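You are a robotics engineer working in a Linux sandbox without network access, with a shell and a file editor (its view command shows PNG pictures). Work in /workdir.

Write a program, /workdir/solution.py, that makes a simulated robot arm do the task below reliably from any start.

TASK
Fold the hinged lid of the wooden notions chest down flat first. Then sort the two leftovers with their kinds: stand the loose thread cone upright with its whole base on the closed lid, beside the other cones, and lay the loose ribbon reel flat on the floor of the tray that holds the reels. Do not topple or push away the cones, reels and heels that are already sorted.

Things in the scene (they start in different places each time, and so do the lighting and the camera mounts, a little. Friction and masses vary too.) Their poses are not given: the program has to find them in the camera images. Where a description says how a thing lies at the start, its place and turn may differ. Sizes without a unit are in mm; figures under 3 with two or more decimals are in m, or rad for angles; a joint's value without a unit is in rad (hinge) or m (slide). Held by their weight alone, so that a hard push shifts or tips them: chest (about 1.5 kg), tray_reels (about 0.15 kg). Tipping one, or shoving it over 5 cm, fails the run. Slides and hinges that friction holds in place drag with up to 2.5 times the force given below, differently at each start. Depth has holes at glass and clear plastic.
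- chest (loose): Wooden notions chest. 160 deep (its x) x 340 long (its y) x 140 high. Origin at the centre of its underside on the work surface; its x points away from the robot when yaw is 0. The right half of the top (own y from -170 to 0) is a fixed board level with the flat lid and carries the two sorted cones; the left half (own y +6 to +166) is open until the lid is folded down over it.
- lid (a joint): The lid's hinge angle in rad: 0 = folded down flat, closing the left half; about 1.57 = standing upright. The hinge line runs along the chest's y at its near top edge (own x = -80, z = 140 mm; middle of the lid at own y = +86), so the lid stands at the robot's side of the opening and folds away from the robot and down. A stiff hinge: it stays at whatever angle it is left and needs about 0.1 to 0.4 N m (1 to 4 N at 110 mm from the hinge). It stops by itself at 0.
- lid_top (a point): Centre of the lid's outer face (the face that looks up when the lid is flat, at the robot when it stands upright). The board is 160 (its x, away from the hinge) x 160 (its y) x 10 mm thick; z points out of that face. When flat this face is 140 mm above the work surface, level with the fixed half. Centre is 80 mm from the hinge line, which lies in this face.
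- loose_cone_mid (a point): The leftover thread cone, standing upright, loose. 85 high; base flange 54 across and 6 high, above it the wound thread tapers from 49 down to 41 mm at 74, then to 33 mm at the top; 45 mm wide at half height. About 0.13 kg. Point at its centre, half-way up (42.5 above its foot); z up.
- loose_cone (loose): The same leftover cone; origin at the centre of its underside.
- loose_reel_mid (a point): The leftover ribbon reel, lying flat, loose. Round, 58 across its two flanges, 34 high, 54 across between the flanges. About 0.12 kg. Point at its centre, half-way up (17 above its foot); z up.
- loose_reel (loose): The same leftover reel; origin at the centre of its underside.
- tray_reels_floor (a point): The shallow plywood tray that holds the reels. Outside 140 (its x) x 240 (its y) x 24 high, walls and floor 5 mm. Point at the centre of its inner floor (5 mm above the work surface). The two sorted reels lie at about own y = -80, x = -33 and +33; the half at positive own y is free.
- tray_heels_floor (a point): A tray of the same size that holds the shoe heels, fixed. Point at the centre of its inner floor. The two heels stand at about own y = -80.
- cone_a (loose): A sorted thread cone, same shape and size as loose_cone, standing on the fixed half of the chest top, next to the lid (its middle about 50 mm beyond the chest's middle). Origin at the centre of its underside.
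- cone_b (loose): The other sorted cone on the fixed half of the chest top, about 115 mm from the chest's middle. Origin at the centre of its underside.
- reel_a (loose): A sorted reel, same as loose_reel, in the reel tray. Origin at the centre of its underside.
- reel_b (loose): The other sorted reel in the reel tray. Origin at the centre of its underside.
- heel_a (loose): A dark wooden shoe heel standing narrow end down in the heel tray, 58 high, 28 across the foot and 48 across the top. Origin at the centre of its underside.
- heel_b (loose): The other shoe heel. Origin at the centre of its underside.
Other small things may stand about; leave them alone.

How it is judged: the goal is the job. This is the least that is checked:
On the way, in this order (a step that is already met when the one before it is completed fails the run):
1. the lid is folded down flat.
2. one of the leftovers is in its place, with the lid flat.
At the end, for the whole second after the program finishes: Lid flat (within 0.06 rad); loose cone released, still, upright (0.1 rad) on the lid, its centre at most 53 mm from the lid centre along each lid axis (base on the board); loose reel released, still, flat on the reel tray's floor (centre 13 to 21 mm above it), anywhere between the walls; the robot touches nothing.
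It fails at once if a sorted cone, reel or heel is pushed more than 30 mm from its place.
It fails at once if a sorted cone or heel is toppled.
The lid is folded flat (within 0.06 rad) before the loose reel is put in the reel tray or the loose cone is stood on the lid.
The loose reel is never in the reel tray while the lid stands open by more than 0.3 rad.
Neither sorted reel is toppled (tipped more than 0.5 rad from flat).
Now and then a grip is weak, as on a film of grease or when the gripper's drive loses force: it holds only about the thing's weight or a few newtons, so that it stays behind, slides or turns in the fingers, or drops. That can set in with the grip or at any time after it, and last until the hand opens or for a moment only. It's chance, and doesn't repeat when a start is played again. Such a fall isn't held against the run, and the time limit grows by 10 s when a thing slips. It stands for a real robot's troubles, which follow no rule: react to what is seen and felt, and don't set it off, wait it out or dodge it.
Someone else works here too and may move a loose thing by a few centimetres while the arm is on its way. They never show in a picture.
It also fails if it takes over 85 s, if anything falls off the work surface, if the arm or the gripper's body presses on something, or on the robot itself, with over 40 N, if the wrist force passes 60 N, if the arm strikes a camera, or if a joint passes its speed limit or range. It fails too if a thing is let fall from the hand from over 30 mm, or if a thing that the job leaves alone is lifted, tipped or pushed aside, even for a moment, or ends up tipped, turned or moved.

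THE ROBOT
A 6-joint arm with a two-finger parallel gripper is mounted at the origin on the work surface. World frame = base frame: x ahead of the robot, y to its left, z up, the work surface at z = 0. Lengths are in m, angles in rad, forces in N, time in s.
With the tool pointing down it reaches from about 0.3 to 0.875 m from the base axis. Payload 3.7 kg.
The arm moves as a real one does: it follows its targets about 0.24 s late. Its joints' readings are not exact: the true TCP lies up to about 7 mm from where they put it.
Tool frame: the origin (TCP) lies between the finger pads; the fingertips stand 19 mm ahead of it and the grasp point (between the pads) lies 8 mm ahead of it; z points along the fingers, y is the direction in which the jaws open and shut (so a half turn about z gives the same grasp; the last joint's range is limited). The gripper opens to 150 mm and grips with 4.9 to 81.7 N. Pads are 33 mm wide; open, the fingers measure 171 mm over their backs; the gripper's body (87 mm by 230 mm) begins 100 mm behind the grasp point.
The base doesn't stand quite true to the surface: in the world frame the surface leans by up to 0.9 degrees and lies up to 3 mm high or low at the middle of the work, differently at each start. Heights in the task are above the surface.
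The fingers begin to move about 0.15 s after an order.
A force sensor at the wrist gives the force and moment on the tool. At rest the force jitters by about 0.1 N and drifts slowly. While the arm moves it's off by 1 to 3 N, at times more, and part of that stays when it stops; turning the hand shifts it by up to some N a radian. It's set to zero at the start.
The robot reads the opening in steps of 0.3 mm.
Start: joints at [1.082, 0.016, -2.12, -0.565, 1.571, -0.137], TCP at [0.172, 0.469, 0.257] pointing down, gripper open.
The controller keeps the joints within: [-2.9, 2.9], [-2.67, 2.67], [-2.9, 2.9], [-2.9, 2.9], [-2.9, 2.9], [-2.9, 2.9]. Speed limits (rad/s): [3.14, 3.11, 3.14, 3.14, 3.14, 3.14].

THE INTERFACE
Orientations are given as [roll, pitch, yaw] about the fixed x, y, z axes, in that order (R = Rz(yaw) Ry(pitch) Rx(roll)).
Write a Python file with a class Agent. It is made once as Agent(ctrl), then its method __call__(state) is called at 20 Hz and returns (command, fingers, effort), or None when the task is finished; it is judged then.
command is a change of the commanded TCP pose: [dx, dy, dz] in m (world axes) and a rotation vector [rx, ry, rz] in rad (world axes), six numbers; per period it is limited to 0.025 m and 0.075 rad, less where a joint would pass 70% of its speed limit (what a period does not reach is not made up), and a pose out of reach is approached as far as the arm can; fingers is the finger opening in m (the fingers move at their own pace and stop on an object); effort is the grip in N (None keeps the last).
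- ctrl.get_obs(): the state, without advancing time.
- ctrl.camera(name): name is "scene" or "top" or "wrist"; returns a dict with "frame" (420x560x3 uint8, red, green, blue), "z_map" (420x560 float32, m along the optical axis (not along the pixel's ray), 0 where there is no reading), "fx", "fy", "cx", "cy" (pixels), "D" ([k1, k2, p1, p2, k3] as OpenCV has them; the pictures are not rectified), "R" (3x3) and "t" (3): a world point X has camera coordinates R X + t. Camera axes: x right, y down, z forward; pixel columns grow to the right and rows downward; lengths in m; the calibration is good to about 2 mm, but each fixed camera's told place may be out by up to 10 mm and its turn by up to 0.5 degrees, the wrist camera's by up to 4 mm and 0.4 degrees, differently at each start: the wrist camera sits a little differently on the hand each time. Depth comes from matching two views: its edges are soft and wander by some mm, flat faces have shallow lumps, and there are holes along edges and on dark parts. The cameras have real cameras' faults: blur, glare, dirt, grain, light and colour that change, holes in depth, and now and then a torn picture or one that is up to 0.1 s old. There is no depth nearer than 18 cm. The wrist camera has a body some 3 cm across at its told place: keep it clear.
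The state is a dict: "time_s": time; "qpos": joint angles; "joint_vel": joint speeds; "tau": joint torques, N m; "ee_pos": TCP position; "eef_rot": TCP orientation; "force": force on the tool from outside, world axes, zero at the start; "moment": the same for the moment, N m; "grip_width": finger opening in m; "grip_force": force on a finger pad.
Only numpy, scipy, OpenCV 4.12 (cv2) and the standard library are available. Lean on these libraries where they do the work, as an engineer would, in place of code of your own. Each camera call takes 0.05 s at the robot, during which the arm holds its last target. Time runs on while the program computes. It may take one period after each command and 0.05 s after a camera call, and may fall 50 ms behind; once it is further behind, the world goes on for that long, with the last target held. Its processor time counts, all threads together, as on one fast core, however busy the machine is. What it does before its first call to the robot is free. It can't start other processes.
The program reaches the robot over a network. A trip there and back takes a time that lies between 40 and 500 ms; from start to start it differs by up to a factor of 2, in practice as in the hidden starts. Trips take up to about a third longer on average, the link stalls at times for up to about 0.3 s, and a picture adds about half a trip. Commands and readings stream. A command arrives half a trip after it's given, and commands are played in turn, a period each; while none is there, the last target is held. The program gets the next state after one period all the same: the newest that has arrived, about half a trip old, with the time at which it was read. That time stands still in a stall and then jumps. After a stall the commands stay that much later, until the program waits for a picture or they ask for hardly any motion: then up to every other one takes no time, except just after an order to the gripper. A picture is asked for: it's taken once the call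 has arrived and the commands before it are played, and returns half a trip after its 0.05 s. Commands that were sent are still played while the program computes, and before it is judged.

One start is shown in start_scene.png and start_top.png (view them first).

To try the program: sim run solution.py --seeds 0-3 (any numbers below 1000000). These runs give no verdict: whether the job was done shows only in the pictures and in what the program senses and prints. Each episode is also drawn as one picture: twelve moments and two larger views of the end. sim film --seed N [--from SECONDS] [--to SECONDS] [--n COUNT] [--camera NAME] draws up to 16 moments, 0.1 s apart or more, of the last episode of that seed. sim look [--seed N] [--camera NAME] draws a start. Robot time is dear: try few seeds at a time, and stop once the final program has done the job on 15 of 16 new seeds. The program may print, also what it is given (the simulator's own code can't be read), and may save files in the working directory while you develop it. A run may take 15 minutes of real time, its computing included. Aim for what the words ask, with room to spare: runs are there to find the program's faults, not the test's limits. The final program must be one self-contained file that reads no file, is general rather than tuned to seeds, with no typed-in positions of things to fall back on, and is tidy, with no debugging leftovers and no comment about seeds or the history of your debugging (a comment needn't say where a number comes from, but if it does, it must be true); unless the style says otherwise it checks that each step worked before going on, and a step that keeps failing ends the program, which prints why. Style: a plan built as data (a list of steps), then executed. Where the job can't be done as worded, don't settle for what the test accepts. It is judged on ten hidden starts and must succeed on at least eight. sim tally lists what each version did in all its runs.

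View /workdir/start_scene.png

View /workdir/start_top.png

```bash
cd /workdir; ls -la; sim --help; sim run --help; sim look --help; sim film --help; python3 -V; nproc
```

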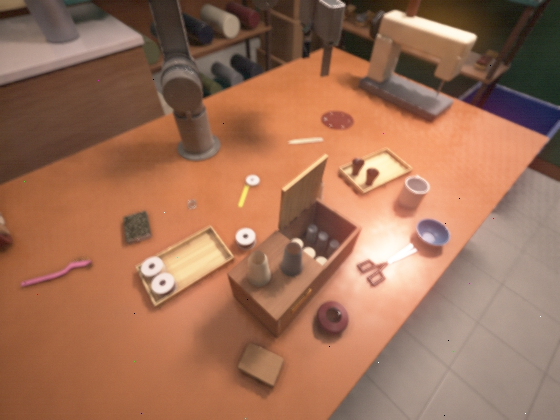

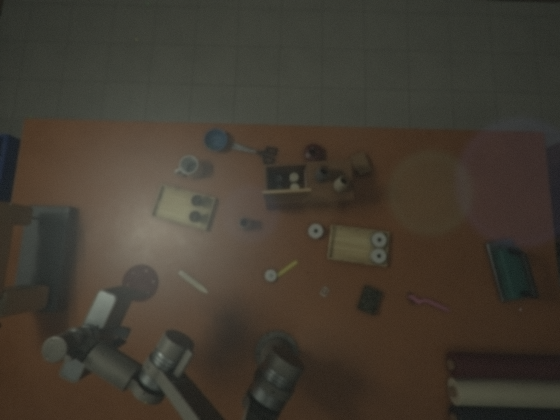

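```text
total 572
drwxr-xr-x  3 agent agent   4096 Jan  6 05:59 .
drwxr-xr-x 23 root  root    4096 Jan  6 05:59 ..
drwxr-xr-x  2 agent agent   4096 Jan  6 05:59 pics
-rw-r--r--  1 agent agent 316942 Jan  1  1970 start_scene.png
-rw-r--r--  1 agent agent 253215 Jan  1  1970 start_top.png
usage: sim [-h] {run,look,film,tally} ...

positional arguments:
  {run,look,film,tally}

options:
  -h, --help            show this help message and exit
usage: sim run [-h] [--seeds SEEDS] [--film] program

positional arguments:
  program

options:
  -h, --help     show this help message and exit
  --seeds SEEDS
  --film
usage: sim look [-h] [--seed SEED] [--camera CAMERA]

options:
  -h, --help       show this help message and exit
  --seed SEED
  --camera CAMERA
usage: sim film [-h] [--seed SEED] [--from START] [--to STOP] [--n N]
                [--camera CAMERA]

options:
  -h, --help       show this help message and exit
  --seed SEED
  --from START
  --to STOP
  --n N
  --camera CAMERA
Python 3.13.15
4
```

```bash
cd /workdir; for s in 1 2 3; do sim look --seed $s; done; sim look --seed 1 --camera wrist; ls pics; sim tally; python3 -c "import cv2,scipy,numpy;print(cv2.__version__,scipy.__version__,numpy.__version__)"; python3 -c "import matplotlib"
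```

```text
picture: /workdir/pics/look_1.png
picture: /workdir/pics/look_2.png
picture: /workdir/pics/look_3.png
picture: /workdir/pics/look_4.png
look_1.png
look_2.png
look_3.png
look_4.png
no runs yet
4.12.0 1.16.1 2.3.5
Traceback (most recent call last):
  File "<string>", line 1, in <module>
    import matplotlib
ModuleNotFoundError: No module named 'matplotlib'
```

View /workdir/pics/look_1.png

View /workdir/pics/look_2.png

View /workdir/pics/look_3.png

View /workdir/pics/look_4.png

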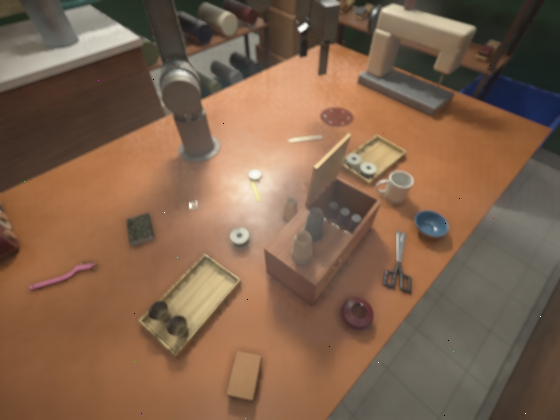

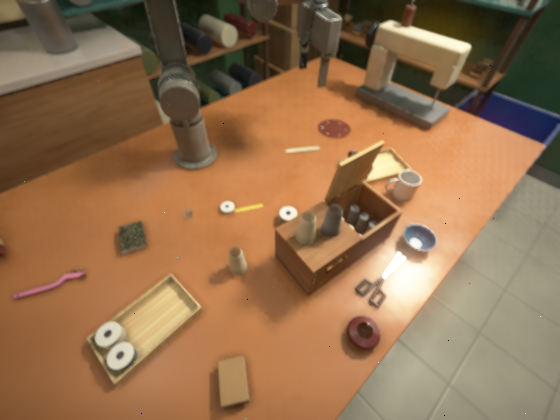

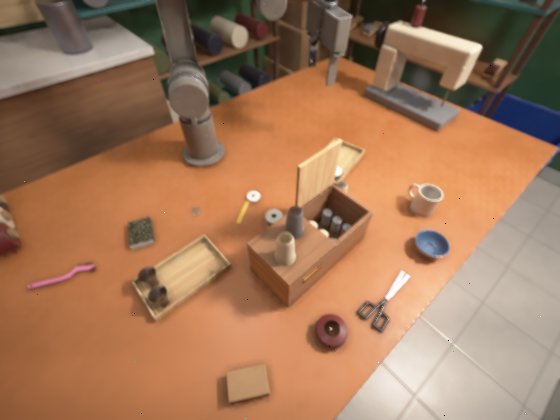

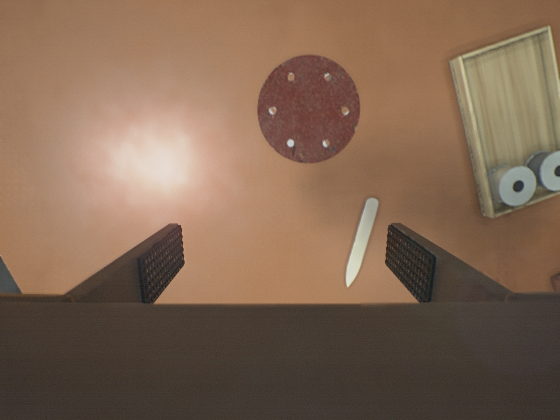

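```bash
mkdir -p /workdir/dev/data; cd /workdir; cat > dev/cap0.py <<'E'
import numpy as np, pickle, time, os
class Agent:
    def __init__(s, ctrl):
        s.c=ctrl; s.n=0
    def __call__(s, st):
        d={'st':st}
        for n in ('scene','top','wrist'):
            d[n]=s.c.camera(n); print(n, s.c.get_obs()['time_s'])
        k=len(os.listdir('/workdir/dev/data'))
        pickle.dump(d,open(f'/workdir/dev/data/s{k}.pkl','wb'))
        print(st)
        for n in ('scene','top','wrist'):
            print(n,{k:v for k,v in d[n].items() if k not in('frame','z_map')}, -d[n]['R'].T@d[n]['t'])
        return None
E
sim run dev/cap0.py --seeds 0; ls dev/data
```

```text
seed 0: ran (2.02 s, 0.09 s of it while the program computed)
  peaks (forces smoothed over 0.04 s; joint_speed as a share of its limit): {'wrist_N': 0.02, 'joint_speed': 0.0}
  printed:
    scene 0.2333
    top 0.4667
    wrist 0.6667
    {'time_s': 0.0, 'qpos': array([ 1.08219455,  0.01616878, -2.11963014, -0.56427058,  1.57080486,
           -0.13681638]), 'joint_vel': array([ 0.00182899, -0.00337205, -0.00412716, -0.00204121, -0.00295366,
            0.00032118]), 'tau': array([ 3.65387170e-03, -2.10103225e+01,  1.82540818e+01, -4.81465756e+00,
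           -2.45241467e-02,  2.12705550e-02]), 'ee_pos': array([0.17219278, 0.46923859, 0.25728481]), 'eef_rot': array([-3.14148436e+00,  7.24004322e-04,  1.21901097e+00]), 'force': array([0., 0., 0.]), 'moment': array([-2.87080981e-05, -4.03932112e-04,  2.44342735e-04]), 'grip_force': 0.0, 'grip_width': 0.149894}
    scene {'fx': 288.3222222222222, 'fy': 288.3222222222222, 'cx': 279.5, 'cy': 209.5, 'D': array([-0.0091,  0.0116,  0.    ,  0.    ,  0.    ]), 'R': array([[ 0.65917723,  0.75190584,  0.0110903 ],
           [ 0.5706803 , -0.49058841, -0.6585188 ],
           [-0.48970335,  0.44040961, -0.75248256]]), 't': array([-0.30392098, -0.2261868 ,  1.2202919 ])} [ 0.92699918 -0.41987294  0.77267069]
    top {'fx': 304.59333333333336, 'fy': 304.59333333333336, 'cx': 287.24666666666667, 'cy': 210.52666666666667, 'D': array([0., 0., 0., 0., 0.]), 'R': array([[ 0.0081357 , -0.99993132, -0.00843569],
           [-0.98930873, -0.00682031, -0.14567679],
           [ 0.14560926,  0.00953069, -0.98929627]]), 't': array([-0.05130748,  0.54557351,  1.22704522])} [ 0.36148891 -0.05927756  1.29295585]
    wrist {'fx': 292.0166666666667, 'fy': 296.15833333333336, 'cx': 279.5, 'cy': 209.5, 'D': array([-0.0428, -0.001 ,  0.    ,  0.    ,  0.    ]), 'R': array([[ 9.38685273e-01, -3.44774239e-01, -8.26104034e-04],
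           [-3.36492766e-01, -9.16654842e-01,  2.15676887e-01],
           [-7.51170868e-02, -2.02174739e-01, -9.76464438e-01]]), 't': array([0.00654996, 0.46030685, 0.55766141])} [0.19063147 0.53694582 0.4452644 ]
1 run
s0.pkl
```

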